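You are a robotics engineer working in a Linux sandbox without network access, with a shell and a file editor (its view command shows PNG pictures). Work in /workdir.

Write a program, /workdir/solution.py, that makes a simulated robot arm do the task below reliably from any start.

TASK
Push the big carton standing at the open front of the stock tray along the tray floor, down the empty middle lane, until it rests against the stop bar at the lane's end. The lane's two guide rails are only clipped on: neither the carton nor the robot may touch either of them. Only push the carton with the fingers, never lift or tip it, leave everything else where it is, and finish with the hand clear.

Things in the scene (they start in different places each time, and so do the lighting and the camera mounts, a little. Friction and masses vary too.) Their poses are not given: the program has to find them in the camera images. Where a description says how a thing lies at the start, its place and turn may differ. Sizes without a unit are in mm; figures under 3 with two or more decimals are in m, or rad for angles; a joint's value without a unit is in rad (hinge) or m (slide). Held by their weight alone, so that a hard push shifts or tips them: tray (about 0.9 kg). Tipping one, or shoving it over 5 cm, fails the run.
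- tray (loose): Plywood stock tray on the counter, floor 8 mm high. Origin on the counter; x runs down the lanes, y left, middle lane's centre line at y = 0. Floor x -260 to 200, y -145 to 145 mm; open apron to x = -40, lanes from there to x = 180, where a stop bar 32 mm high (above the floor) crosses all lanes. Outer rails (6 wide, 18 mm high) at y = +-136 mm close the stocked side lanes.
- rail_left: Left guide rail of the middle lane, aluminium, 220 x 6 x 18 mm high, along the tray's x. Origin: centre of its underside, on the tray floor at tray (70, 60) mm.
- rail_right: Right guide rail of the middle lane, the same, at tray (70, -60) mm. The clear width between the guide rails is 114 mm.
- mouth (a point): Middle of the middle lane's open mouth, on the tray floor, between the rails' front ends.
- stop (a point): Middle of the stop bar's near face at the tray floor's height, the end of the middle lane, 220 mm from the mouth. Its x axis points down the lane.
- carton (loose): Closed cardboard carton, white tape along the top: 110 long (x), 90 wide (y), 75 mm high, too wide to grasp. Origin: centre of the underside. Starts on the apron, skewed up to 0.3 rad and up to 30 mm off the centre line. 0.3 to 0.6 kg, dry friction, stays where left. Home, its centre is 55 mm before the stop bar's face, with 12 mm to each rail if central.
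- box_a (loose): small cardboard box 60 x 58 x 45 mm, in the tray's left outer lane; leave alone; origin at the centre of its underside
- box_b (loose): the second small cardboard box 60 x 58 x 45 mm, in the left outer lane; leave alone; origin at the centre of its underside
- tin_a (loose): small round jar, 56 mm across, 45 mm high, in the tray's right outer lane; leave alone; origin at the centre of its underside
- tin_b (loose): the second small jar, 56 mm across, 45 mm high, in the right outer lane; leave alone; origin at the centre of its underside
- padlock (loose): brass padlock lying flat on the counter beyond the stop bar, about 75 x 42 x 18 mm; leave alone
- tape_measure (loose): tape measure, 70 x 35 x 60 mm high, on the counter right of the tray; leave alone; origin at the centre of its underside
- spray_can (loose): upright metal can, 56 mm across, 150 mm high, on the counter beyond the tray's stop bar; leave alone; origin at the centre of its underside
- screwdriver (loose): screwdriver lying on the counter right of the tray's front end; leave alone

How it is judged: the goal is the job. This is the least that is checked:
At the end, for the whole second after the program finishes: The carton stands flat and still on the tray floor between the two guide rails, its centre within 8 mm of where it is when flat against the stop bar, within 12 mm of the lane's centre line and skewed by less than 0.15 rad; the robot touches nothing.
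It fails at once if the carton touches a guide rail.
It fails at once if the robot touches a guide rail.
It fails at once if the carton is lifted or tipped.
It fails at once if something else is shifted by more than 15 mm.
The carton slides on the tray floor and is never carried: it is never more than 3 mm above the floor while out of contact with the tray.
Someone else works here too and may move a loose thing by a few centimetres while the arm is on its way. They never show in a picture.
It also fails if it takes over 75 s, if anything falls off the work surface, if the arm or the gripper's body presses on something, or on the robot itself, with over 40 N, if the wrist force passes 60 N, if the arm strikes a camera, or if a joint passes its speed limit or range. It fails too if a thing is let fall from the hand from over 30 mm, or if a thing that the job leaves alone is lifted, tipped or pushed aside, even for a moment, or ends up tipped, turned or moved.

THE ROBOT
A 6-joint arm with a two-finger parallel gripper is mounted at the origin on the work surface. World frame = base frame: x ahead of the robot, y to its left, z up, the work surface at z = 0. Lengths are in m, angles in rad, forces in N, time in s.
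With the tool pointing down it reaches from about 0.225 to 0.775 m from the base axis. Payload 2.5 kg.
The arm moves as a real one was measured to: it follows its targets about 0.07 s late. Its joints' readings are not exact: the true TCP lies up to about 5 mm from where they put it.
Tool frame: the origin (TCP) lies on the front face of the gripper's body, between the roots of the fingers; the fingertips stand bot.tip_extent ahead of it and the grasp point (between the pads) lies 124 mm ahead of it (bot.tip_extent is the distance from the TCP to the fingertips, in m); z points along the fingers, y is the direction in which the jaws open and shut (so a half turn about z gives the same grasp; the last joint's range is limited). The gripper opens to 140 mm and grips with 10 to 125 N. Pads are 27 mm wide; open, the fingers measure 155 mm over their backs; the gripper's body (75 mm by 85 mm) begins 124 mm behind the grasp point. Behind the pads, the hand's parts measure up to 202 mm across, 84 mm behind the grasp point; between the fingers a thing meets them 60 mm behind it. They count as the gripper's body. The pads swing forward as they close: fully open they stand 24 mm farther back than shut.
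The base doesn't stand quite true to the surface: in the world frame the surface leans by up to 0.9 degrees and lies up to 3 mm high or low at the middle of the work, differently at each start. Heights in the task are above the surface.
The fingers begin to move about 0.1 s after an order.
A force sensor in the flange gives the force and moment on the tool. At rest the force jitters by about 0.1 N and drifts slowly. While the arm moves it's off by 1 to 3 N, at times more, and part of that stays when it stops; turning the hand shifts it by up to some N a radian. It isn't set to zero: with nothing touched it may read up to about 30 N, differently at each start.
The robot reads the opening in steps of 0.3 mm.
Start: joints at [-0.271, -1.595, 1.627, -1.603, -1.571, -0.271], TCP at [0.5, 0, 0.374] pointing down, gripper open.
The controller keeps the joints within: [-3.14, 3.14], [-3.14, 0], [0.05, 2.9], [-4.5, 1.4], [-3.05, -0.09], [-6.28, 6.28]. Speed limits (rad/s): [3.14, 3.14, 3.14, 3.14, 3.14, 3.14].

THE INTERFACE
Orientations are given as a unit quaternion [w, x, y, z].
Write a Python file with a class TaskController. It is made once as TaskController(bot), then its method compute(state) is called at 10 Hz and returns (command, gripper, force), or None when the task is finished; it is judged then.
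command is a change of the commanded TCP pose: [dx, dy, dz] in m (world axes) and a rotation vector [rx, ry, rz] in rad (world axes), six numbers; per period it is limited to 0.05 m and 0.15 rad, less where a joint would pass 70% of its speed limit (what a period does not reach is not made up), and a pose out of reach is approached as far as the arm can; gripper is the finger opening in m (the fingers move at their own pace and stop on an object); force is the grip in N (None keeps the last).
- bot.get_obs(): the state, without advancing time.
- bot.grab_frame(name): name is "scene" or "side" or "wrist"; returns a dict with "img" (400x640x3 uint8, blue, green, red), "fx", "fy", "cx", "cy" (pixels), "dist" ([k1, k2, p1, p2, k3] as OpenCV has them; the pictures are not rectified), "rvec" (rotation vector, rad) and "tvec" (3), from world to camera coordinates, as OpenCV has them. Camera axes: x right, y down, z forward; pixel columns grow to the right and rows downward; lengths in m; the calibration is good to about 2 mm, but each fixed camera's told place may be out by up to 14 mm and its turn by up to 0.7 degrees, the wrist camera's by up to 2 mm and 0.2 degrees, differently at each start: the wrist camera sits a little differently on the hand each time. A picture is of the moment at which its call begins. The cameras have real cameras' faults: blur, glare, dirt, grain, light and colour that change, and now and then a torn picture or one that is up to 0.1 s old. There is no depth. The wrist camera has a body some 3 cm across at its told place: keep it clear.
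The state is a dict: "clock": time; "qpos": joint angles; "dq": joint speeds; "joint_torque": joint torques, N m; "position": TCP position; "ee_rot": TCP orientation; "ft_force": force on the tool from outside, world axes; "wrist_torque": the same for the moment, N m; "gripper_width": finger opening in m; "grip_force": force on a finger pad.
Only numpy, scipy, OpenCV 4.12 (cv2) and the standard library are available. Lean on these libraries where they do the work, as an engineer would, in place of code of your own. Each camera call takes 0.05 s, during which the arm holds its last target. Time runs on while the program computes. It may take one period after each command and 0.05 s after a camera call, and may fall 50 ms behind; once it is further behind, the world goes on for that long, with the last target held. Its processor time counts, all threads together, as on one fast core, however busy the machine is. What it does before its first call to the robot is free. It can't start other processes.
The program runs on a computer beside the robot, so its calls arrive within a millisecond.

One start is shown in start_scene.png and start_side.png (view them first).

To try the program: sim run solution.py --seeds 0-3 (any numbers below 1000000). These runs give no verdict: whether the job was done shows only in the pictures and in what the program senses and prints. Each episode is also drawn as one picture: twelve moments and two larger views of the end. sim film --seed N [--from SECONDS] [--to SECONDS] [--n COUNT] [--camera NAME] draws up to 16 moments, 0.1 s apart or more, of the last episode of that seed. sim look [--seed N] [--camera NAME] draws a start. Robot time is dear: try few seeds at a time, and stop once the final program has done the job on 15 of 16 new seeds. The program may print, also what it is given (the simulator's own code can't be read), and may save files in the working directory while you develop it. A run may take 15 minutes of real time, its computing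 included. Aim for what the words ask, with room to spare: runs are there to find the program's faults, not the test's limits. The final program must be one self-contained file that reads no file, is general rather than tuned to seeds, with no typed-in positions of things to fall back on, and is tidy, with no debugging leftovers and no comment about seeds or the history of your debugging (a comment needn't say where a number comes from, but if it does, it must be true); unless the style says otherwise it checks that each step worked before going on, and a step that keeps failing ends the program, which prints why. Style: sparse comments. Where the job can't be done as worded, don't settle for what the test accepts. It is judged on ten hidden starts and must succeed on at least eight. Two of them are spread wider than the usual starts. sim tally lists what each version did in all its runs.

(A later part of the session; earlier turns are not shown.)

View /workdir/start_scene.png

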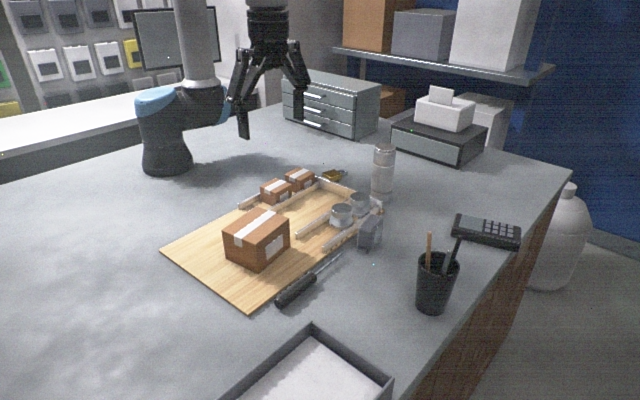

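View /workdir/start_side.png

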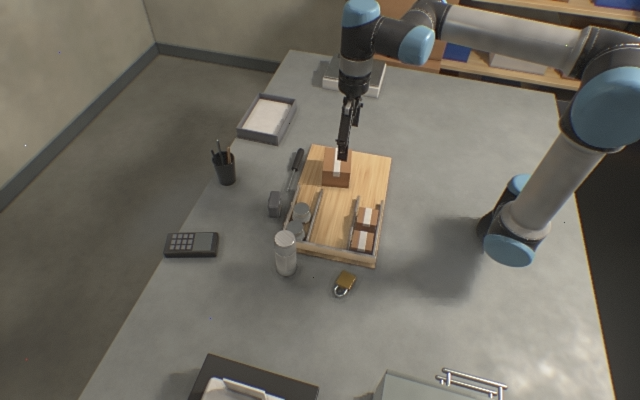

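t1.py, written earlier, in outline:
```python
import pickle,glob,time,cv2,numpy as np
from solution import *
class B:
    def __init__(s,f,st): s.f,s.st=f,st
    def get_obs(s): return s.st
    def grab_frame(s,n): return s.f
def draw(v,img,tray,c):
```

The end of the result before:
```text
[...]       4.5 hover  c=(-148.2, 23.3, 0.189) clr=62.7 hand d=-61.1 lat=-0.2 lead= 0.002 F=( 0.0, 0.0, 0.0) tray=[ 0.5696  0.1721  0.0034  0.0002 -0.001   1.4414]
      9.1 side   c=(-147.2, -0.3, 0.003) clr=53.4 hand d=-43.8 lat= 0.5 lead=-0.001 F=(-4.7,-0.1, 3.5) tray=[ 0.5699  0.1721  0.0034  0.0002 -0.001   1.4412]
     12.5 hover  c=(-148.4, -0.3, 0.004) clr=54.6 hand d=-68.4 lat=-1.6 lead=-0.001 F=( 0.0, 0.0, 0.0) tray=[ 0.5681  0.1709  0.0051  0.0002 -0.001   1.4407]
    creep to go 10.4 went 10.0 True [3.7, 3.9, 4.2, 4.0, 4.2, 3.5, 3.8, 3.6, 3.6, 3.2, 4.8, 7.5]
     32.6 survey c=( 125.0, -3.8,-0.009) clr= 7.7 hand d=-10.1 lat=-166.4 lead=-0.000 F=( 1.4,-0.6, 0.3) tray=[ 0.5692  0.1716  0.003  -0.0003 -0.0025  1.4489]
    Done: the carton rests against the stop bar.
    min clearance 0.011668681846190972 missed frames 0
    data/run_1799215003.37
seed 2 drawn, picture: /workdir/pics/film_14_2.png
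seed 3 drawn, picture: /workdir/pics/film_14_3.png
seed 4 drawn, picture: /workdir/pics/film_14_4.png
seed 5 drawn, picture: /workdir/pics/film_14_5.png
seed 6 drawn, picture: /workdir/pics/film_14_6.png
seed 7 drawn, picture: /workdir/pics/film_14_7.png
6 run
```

```bash
cd /workdir; ls -la data | tail -16; sim film --seed 2 --camera wrist --from 11 --to 17 --n 6; cat > t3.py <<'E'
from t1 import *
import sys
L=pickle.load(open('data/run_1799215003.37.pkl','rb'))
idx=[2,len(L)-45,len(L)-25,len(L)-4,len(L)-2,len(L)-1]
ims=[]
for i in idx:
    f,st,t,c=L[i]
    if t is None: t,c=L[-1][2:]
    v=View(B(f,st)); ims.append(draw(v,f['img'],t,c))
cv2.imwrite('m0.png',np.vstack([np.hstack(ims[:3]),np.hstack(ims[3:])]))
E
python3 t3.py; cut -c1-100 data/run_1799215003.37.txt | tail -55
```

View /workdir/m0.png

```text
-rw-r--r-- 1 agent agent 55364289 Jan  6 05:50 run_1799214624.76.pkl
-rw-r--r-- 1 agent agent    10629 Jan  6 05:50 run_1799214624.76.txt
-rw-r--r-- 1 agent agent 61515897 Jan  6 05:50 run_1799214633.24.pkl
-rw-r--r-- 1 agent agent    12014 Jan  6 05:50 run_1799214633.24.txt
-rw-r--r-- 1 agent agent 59209044 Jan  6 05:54 run_1799214852.58.pkl
-rw-r--r-- 1 agent agent    11399 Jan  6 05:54 run_1799214852.58.txt
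-rw-r--r-- 1 agent agent 60746946 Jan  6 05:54 run_1799214862.13.pkl
-rw-r--r-- 1 agent agent    11861 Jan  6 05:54 run_1799214862.13.txt
-rw-r--r-- 1 agent agent 55364289 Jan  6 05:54 run_1799214865.31.pkl
-rw-r--r-- 1 agent agent    10782 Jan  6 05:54 run_1799214865.31.txt
-rw-r--r-- 1 agent agent 67108864 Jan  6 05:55 run_1799214904.98.pkl
-rw-r--r-- 1 agent agent     8320 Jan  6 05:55 run_1799214904.98.txt
-rw-r--r-- 1 agent agent 47674779 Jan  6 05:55 run_1799214956.47.pkl
-rw-r--r-- 1 agent agent     9088 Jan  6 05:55 run_1799214956.47.txt
-rw-r--r-- 1 agent agent 63822750 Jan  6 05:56 run_1799215003.37.pkl
-rw-r--r-- 1 agent agent    12477 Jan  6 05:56 run_1799215003.37.txt
picture: /workdir/pics/part_0_2.png
 16.3 trk1   c=(-121.6, -0.0, 0.001) clr=29.1 hand d=-51.1 lat= 0.3 lead=-0.003 F=(-4.3, 0.4, 2.1) t
 16.5 trk1   c=(-117.2, -0.0, 0.000) clr=25.2 hand d=-51.0 lat= 0.3 lead=-0.002 F=(-4.6, 0.1, 3.3) t
 16.6 trk1   c=(-112.7, -0.0, 0.000) clr=21.3 hand d=-51.0 lat= 0.4 lead=-0.002 F=(-4.3, 0.6, 3.3) t
 16.8 trk1   c=(-108.2, -0.0,-0.000) clr=17.8 hand d=-51.0 lat= 0.4 lead=-0.002 F=(-4.7,-0.2, 3.1) t
 16.9 trk1   c=(-103.8, -0.0,-0.000) clr=14.9 hand d=-50.8 lat= 0.4 lead=-0.002 F=(-4.8, 0.9, 3.9) t
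 17.1 trk1   c=( -99.3, -0.0,-0.000) clr=12.7 hand d=-50.8 lat= 0.5 lead=-0.002 F=(-4.9,-0.0, 4.4) t
 17.2 trk1   c=( -95.0, -0.1,-0.000) clr=11.9 hand d=-50.7 lat= 0.5 lead=-0.002 F=(-5.2, 0.4, 5.8) t
 17.4 trk1   c=( -90.7, -0.1,-0.000) clr=11.9 hand d=-50.5 lat= 0.5 lead=-0.002 F=(-5.8, 0.7, 6.0) t
 17.5 trk1   c=( -86.2, -0.1,-0.000) clr=11.9 hand d=-50.4 lat= 0.6 lead=-0.002 F=(-6.1, 0.5, 5.1) t
 18.3 trk1   c=( -81.0, -0.1, 0.000) clr=11.9 hand d=-51.0 lat= 0.7 lead=-0.002 F=(-3.2, 0.5, 0.8) t
 18.4 trk1   c=( -76.5, -0.1, 0.000) clr=11.9 hand d=-50.9 lat= 0.7 lead=-0.002 F=(-3.5, 0.4, 1.6) t
 18.6 trk1   c=( -71.9, -0.1,-0.000) clr=11.9 hand d=-50.9 lat= 0.8 lead=-0.002 F=(-3.3, 0.9, 1.1) t
 18.7 trk1   c=( -67.6, -0.1,-0.000) clr=11.9 hand d=-50.8 lat= 0.8 lead=-0.002 F=(-3.5, 0.8, 2.1) t
 18.9 trk1   c=( -63.0, -0.2,-0.000) clr=11.8 hand d=-50.8 lat= 0.8 lead=-0.002 F=(-3.6, 0.0, 2.6) t
 19.0 trk1   c=( -58.6, -0.2,-0.000) clr=11.8 hand d=-50.7 lat= 0.9 lead=-0.002 F=(-4.2, 0.0, 2.1) t
 19.2 trk1   c=( -54.2, -0.2,-0.000) clr=11.8 hand d=-50.6 lat= 0.9 lead=-0.002 F=(-4.9,-0.3, 2.3) t
 19.3 trk1   c=( -49.6, -0.2,-0.000) clr=11.8 hand d=-50.6 lat= 1.0 lead=-0.002 F=(-4.5,-0.3, 3.6) t
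 19.5 trk1   c=( -45.1, -0.2,-0.000) clr=11.8 hand d=-50.6 lat= 1.0 lead=-0.002 F=(-4.7, 0.5, 3.8) t
 19.6 trk1   c=( -40.7, -0.2,-0.000) clr=11.8 hand d=-50.5 lat= 1.0 lead=-0.002 F=(-4.7, 1.1, 4.4) t
 19.8 trk1   c=( -36.3, -0.2,-0.000) clr=11.8 hand d=-50.5 lat= 1.1 lead=-0.002 F=(-5.7, 0.8, 4.9) t
 19.9 trk1   c=( -31.9, -0.1,-0.000) clr=11.9 hand d=-50.4 lat= 1.1 lead=-0.002 F=(-5.0, 0.6, 5.1) t
 20.1 trk1   c=( -27.4, -0.1,-0.000) clr=11.9 hand d=-50.4 lat= 1.1 lead=-0.002 F=(-5.7, 0.1, 6.7) t
 20.2 trk1   c=( -23.0, -0.0,-0.000) clr=11.9 hand d=-50.3 lat= 1.2 lead=-0.002 F=(-4.4,-0.2, 6.8) t
 21.0 trk1   c=( -18.1, -0.0,-0.000) clr=12.0 hand d=-50.8 lat= 1.3 lead=-0.002 F=(-2.7, 0.1, 1.3) t
 21.1 trk1   c=( -13.6,  0.1, 0.000) clr=11.9 hand d=-50.7 lat= 1.3 lead=-0.002 F=(-2.9, 0.6, 1.4) t
 21.3 trk1   c=(  -9.2,  0.1, 0.000) clr=11.9 hand d=-50.7 lat= 1.3 lead=-0.002 F=(-3.9, 0.5, 1.5) t
 21.4 trk1   c=(  -4.8,  0.1, 0.000) clr=11.8 hand d=-50.6 lat= 1.4 lead=-0.002 F=(-3.8, 0.6, 2.7) t
 21.6 trk1   c=(  -0.4,  0.1, 0.000) clr=11.9 hand d=-50.6 lat= 1.4 lead=-0.002 F=(-3.6, 0.6, 2.1) t
 21.7 trk1   c=(   4.1,  0.1, 0.000) clr=11.9 hand d=-50.5 lat= 1.5 lead=-0.002 F=(-5.1,-0.1, 2.9) t
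 21.9 trk1   c=(   8.5,  0.1, 0.001) clr=11.9 hand d=-50.4 lat= 1.5 lead=-0.003 F=(-4.5, 0.0, 4.0) t
 22.0 trk1   c=(  12.9,  0.1, 0.001) clr=11.8 hand d=-50.3 lat= 1.5 lead=-0.003 F=(-4.7, 0.6, 4.4) t
 22.2 trk1   c=(  17.4,  0.1, 0.001) clr=11.8 hand d=-50.3 lat= 1.6 lead=-0.003 F=(-4.9, 0.6, 4.3) t
 22.3 trk1   c=(  21.8,  0.2, 0.001) clr=11.8 hand d=-50.2 lat= 1.6 lead=-0.003 F=(-5.6, 0.4, 5.8) t
 22.5 trk1   c=(  26.3,  0.2, 0.001) clr=11.8 hand d=-50.2 lat= 1.6 lead=-0.003 F=(-6.2, 0.3, 6.3) t
 22.6 trk1   c=(  30.7,  0.1, 0.000) clr=11.8 hand d=-50.0 lat= 1.7 lead=-0.002 F=(-5.6, 0.3, 6.4) t
 22.8 trk1   c=(  35.1,  0.1,-0.000) clr=11.9 hand d=-49.9 lat= 1.7 lead=-0.002 F=(-5.3,-0.1, 6.1) t
 22.9 trk1   c=(  39.5,  0.2, 0.000) clr=11.8 hand d=-49.9 lat= 1.7 lead=-0.002 F=(-6.1, 0.6, 7.0) t
 23.7 trk1   c=(  44.4,  0.2, 0.001) clr=11.7 hand d=-50.2 lat= 1.8 lead=-0.003 F=(-3.4,-0.2, 1.2) t
 23.8 trk1   c=(  48.9,  0.3, 0.001) clr=11.7 hand d=-50.2 lat= 1.9 lead=-0.003 F=(-2.6, 0.3, 0.9) t
 24.0 trk1   c=(  53.3,  0.2, 0.000) clr=11.8 hand d=-50.1 lat= 1.9 lead=-0.002 F=(-3.4, 0.5, 1.3) t
 24.1 trk1   c=(  57.7,  0.2, 0.001) clr=11.8 hand d=-50.0 lat= 2.0 lead=-0.003 F=(-4.2, 0.7, 2.1) t
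 24.3 trk1   c=(  62.2,  0.1, 0.000) clr=11.9 hand d=-50.0 lat= 2.0 lead=-0.003 F=(-3.3, 0.0, 3.7) t
 24.4 trk1   c=(  66.7,  0.1, 0.000) clr=11.9 hand d=-50.0 lat= 2.0 lead=-0.003 F=(-5.1, 0.5, 3.3) t
 24.6 trk1   c=(  71.1,  0.1, 0.000) clr=11.9 hand d=-49.9 lat= 2.1 lead=-0.002 F=(-5.1, 1.4, 3.9) t
 24.7 trk1   c=(  75.6,  0.1, 0.000) clr=11.9 hand d=-49.9 lat= 2.1 lead=-0.002 F=(-5.7, 0.8, 4.7) t
 24.9 trk1   c=(  80.1,  0.0, 0.000) clr=12.0 hand d=-49.8 lat= 2.2 lead=-0.002 F=(-5.4, 0.5, 5.3) t
 25.0 trk1   c=(  84.5,  0.0, 0.000) clr=12.0 hand d=-49.8 lat= 2.2 lead=-0.002 F=(-6.2, 0.5, 5.3) t
 25.2 trk1   c=(  89.0, -0.0, 0.000) clr=12.0 hand d=-49.7 lat= 2.3 lead=-0.002 F=(-5.9, 0.6, 5.5) t
 25.3 trk1   c=(  93.4, -0.0,-0.000) clr=12.0 hand d=-49.7 lat= 2.3 lead=-0.002 F=(-5.3, 0.5, 6.7) t
 25.5 trk1   c=(  97.8, -0.1,-0.000) clr=11.9 hand d=-49.6 lat= 2.3 lead=-0.002 F=(-6.4,-0.1, 7.8) t
 25.6 trk1   c=( 102.4, -0.1,-0.000) clr=11.9 hand d=-49.6 lat= 2.3 lead=-0.002 F=(-6.2, 0.3, 6.4) t
 26.4 trk1   c=( 107.2, -0.1, 0.000) clr=11.9 hand d=-50.0 lat= 2.4 lead=-0.002 F=(-2.3, 0.9, 1.6) t
 26.5 trk1   c=( 111.7, -0.0, 0.001) clr=11.9 hand d=-50.0 lat= 2.5 lead=-0.002 F=(-3.4,-0.3, 0.9) t
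 26.8 trk1   c=( 114.6, -0.0, 0.001) clr=11.9 hand d=-52.9 lat= 2.5 lead=-0.002 F=(-3.1,-0.1, 1.5) t
 32.6 survey c=( 125.0, -3.8,-0.009) clr= 7.7 hand d=-10.1 lat=-166.4 lead=-0.000 F=( 1.4,-0.6, 0.3)
```

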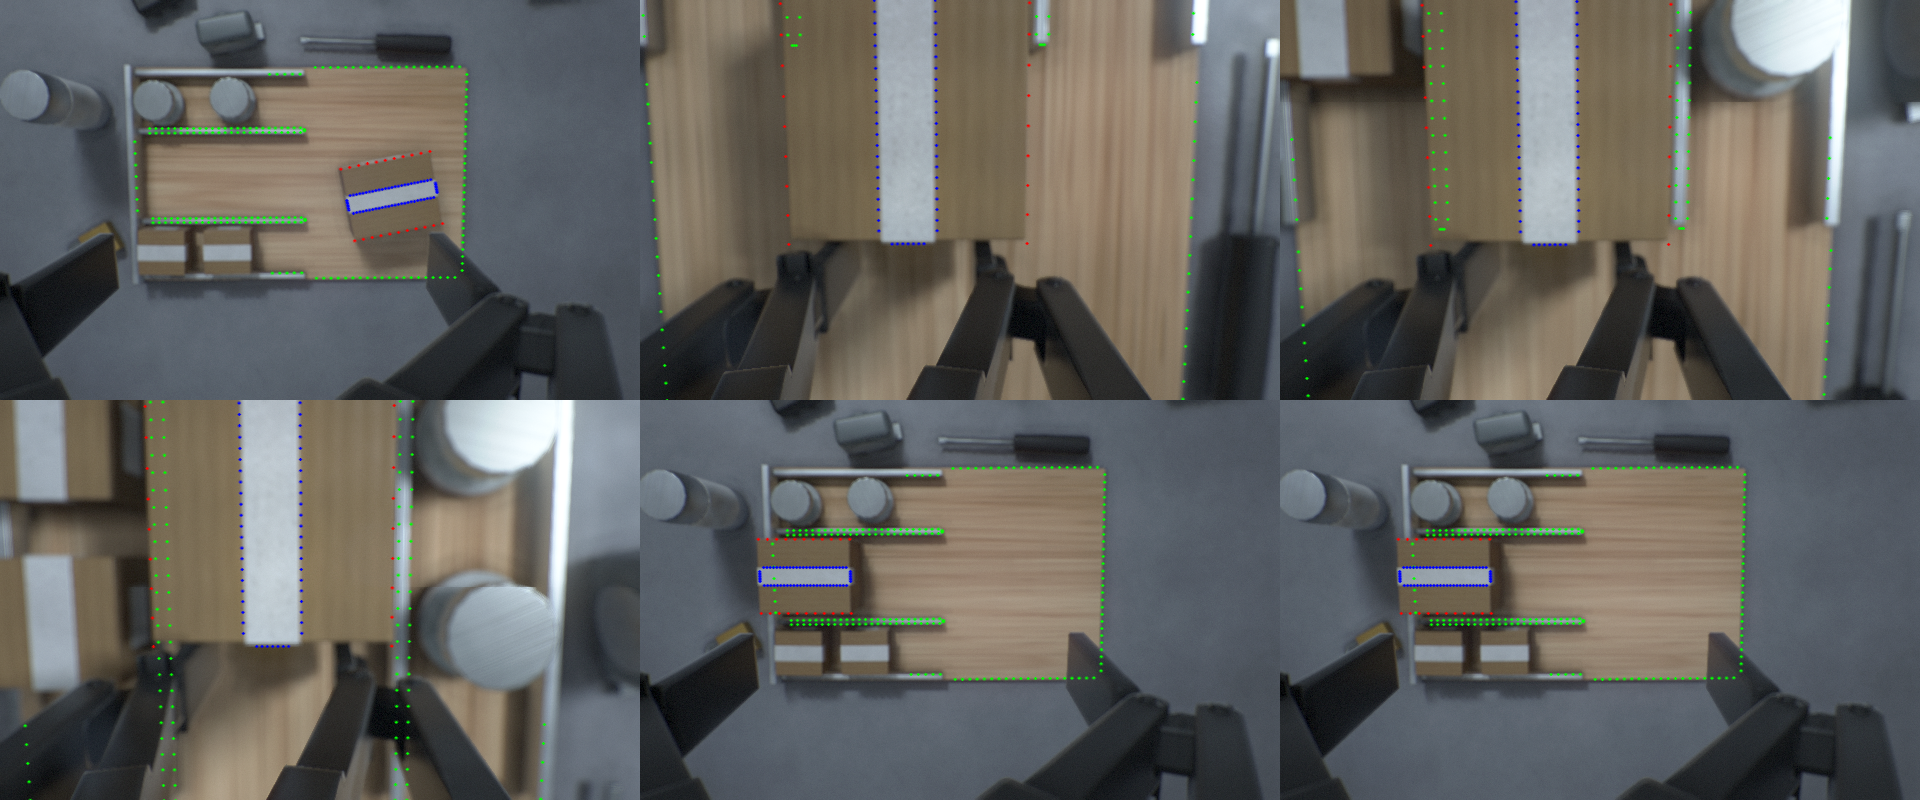

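View /workdir/pics/part_0_2.png

```bash
cd /workdir; cut -c1-150 data/run_1799214904.98.txt | sed -n '1,48p' | awk 'NR%2==0'; tail -28 data/run_1799215003.37.txt | cut -c1-25,99-| awk 'NR%3==0'
cat > t4.py <<'E'
from t1 import *
L=pickle.load(open('data/run_1799215003.37.pkl','rb'))
ims=[]
for i in (len(L)-45,len(L)-25,len(L)-4):
    f,st,t,c=L[i]; v=View(B(f,st))
    w=cv2.cvtColor(np.clip(v.warmth*300+80,0,255).astype(np.uint8),cv2.COLOR_GRAY2BGR)
    ims.append(np.vstack([f['img'],w]))
cv2.imwrite('m0.png',np.hstack(ims))
E
python3 t4.py
```

View /workdir/m0.png

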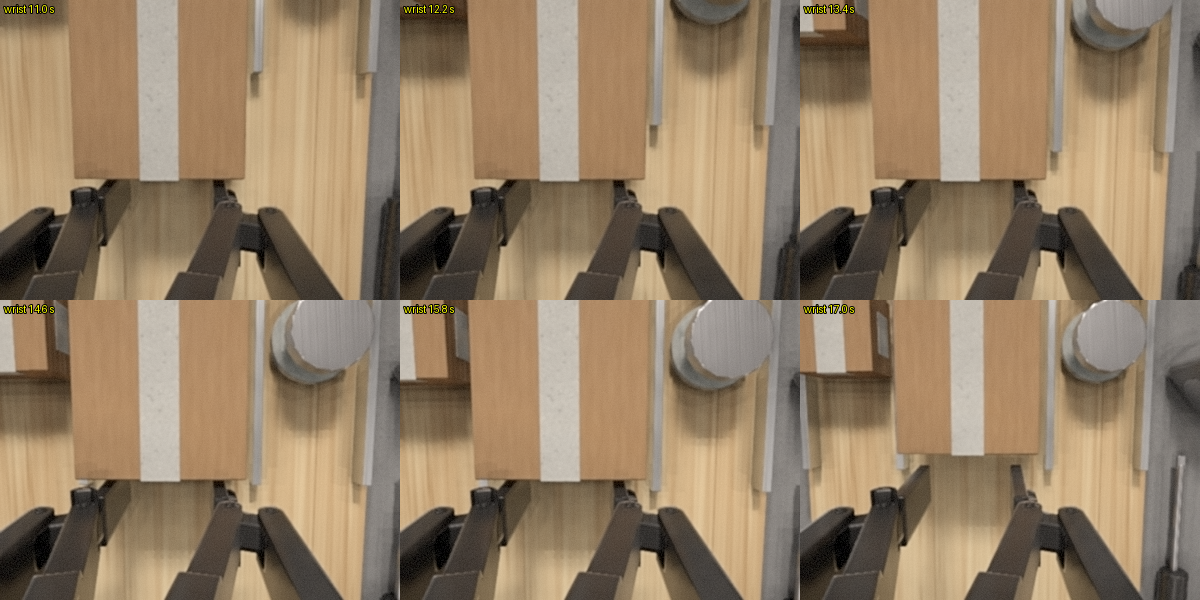

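```text
  4.4 hover  c=(-137.9, 14.3,-0.269) clr=35.8 hand d=-67.9 lat= 0.1 lead=-0.000 F=( 0.0, 0.0, 0.0) tray=[ 0.51    0.0208  0.0005 -0.002  -0.0036  1.37
  6.4 trk1   c=(-138.1, 14.3,-0.268) clr=36.0 hand d=-71.0 lat=-0.0 lead=-0.001 F=(-0.3,-0.9,-1.0) tray=[ 0.5099  0.0209  0.0005 -0.002  -0.0036  1.37
  7.5 trk1   c=(-135.1, 13.0,-0.213) clr=33.9 hand d=-50.4 lat=-2.8 lead= 0.015 F=(-3.5, 0.1,-1.0) tray=[ 0.51    0.0208  0.0005 -0.002  -0.0036  1.37
  7.8 trk1   c=(-127.0,  9.2,-0.135) clr=28.6 hand d=-50.2 lat=-3.8 lead= 0.026 F=(-4.3, 2.5, 0.5) tray=[ 0.5101  0.0208  0.0005 -0.002  -0.0036  1.37
  8.1 trk1   c=(-118.8,  5.9,-0.074) clr=23.0 hand d=-50.0 lat=-3.0 lead= 0.017 F=(-4.1, 0.3, 3.1) tray=[ 0.5102  0.0207  0.0005 -0.002  -0.0036  1.37
  8.4 trk1   c=(-110.1,  3.9,-0.036) clr=16.9 hand d=-49.8 lat=-2.3 lead= 0.007 F=(-4.6, 0.2, 2.2) tray=[ 0.5103  0.0207  0.0005 -0.002  -0.0036  1.37
  8.7 trk1   c=(-101.2,  2.5,-0.018) clr=11.8 hand d=-49.7 lat=-1.9 lead= 0.003 F=(-5.4, 0.6, 1.9) tray=[ 0.5104  0.0207  0.0005 -0.002  -0.0036  1.37
  9.0 trk1   c=( -92.3,  1.6,-0.009) clr=10.9 hand d=-49.6 lat=-1.7 lead= 0.002 F=(-5.4, 1.3, 3.7) tray=[ 0.5104  0.0207  0.0005 -0.002  -0.0036  1.37
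  9.3 trk1   c=( -82.8,  0.9,-0.005) clr=11.3 hand d=-49.6 lat=-1.5 lead= 0.001 F=(-6.1, 0.4, 4.3) tray=[ 0.5103  0.0201  0.0005 -0.002  -0.0036  1.37
  9.6 trk1   c=( -73.7,  0.4,-0.003) clr=11.7 hand d=-49.5 lat=-1.3 lead= 0.001 F=(-6.9, 0.5, 5.4) tray=[ 0.5101  0.0199  0.0005 -0.002  -0.0036  1.37
 10.5 trk1   c=( -64.1,  0.1,-0.004) clr=11.9 hand d=-50.1 lat=-1.2 lead= 0.003 F=(-3.5, 0.4,-0.6) tray=[ 0.5101  0.0199  0.0005 -0.002  -0.0036  1.37
 10.8 trk1   c=( -55.3,  0.0,-0.001) clr=12.0 hand d=-50.0 lat=-1.1 lead= 0.001 F=(-3.8,-0.0, 0.4) tray=[ 0.5101  0.02    0.0005 -0.002  -0.0036  1.37
 11.1 trk1   c=( -46.5, -0.0,-0.001) clr=11.9 hand d=-49.8 lat=-1.0 lead= 0.001 F=(-4.4, 1.0, 1.9) tray=[ 0.5101  0.02    0.0005 -0.002  -0.0036  1.37
 11.4 trk1   c=( -37.6, -0.1,-0.000) clr=11.9 hand d=-49.7 lat=-1.0 lead= 0.001 F=(-5.2, 0.1, 3.0) tray=[ 0.5101  0.02    0.0005 -0.002  -0.0036  1.37
 11.7 trk1   c=( -28.7, -0.1,-0.000) clr=11.9 hand d=-49.6 lat=-0.9 lead= 0.001 F=(-5.3, 0.1, 3.4) tray=[ 0.5101  0.02    0.0005 -0.002  -0.0036  1.37
 12.0 trk1   c=( -19.7, -0.1,-0.000) clr=11.9 hand d=-49.6 lat=-0.8 lead= 0.001 F=(-6.0, 0.0, 4.6) tray=[ 0.5101  0.0199  0.0005 -0.002  -0.0036  1.37
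 12.3 trk1   c=( -10.8, -0.1,-0.000) clr=11.9 hand d=-49.5 lat=-0.8 lead= 0.001 F=(-6.1,-0.5, 4.7) tray=[ 0.5102  0.0199  0.0005 -0.002  -0.0036  1.37
 13.2 trk1   c=(  -1.4, -0.1,-0.000) clr=11.9 hand d=-49.8 lat=-0.6 lead= 0.001 F=(-4.1, 0.4,-0.5) tray=[ 0.5103  0.0199  0.0005 -0.002  -0.0036  1.37
 13.5 trk1   c=(   7.1, -0.1, 0.000) clr=11.9 hand d=-49.7 lat=-0.6 lead= 0.001 F=(-3.9, 0.6, 1.1) tray=[ 0.5104  0.0203  0.0005 -0.002  -0.0036  1.37
 13.8 trk1   c=(  16.0, -0.0, 0.000) clr=12.0 hand d=-49.6 lat=-0.5 lead= 0.001 F=(-4.7,-0.1, 1.6) tray=[ 0.5104  0.0203  0.0005 -0.002  -0.0036  1.37
 15.2 trk6   c=(  27.1, -0.0, 0.001) clr=12.0 hand d=-51.7 lat=-0.4 lead= 0.000 F=(-4.3, 0.3, 2.7) tray=[ 0.5105  0.0202  0.0005 -0.002  -0.0036  1.37
 22.2 hover  c=(  31.6, -0.1,-0.001) clr=11.9 hand d=-68.2 lat= 0.2 lead=-0.000 F=( 0.0, 0.0, 0.0) tray=[ 0.5107  0.0208 -0.0005 -0.003  -0.0027  1.37
 28.9 survey c=(  34.6, -0.2,-0.003) clr=11.7 hand d=-10.0 lat=-96.9 lead= 0.001 F=(-0.0,-0.9, 0.1) tray=[ 0.5105  0.0204  0.0001 -0.0021 -0.0027  1.3
 31.8 trk1   c=(  31.9,  0.0,-0.001) clr=11.9 hand d=-70.9 lat=-0.0 lead= 0.000 F=( 0.8,-0.1, 0.0) tray=[ 0.5107  0.0204 -0.0004 -0.0021 -0.0027  1.37
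 21.9 trk1   c=(   8.5,   tray=[ 0.5695  0.1705  0.0051  0.0002 -0.001   1.4418]
 22.3 trk1   c=(  21.8,   tray=[ 0.5698  0.1705  0.0051  0.0002 -0.001   1.4413]
 22.8 trk1   c=(  35.1,   tray=[ 0.57    0.1704  0.0051  0.0002 -0.001   1.441 ]
 23.8 trk1   c=(  48.9,   tray=[ 0.5704  0.1703  0.0051  0.0002 -0.001   1.4406]
 24.3 trk1   c=(  62.2,   tray=[ 0.5705  0.1703  0.0051  0.0002 -0.001   1.4404]
 24.7 trk1   c=(  75.6,   tray=[ 0.5706  0.1702  0.0051  0.0002 -0.001   1.4402]
 25.2 trk1   c=(  89.0, - tray=[ 0.5707  0.1702  0.0051  0.0002 -0.001   1.4399]
 25.6 trk1   c=( 102.4, - tray=[ 0.5708  0.1702  0.0051  0.0002 -0.001   1.4399]
 26.8 trk1   c=( 114.6, - tray=[ 0.5709  0.1702  0.0051  0.0002 -0.001   1.4398]
```

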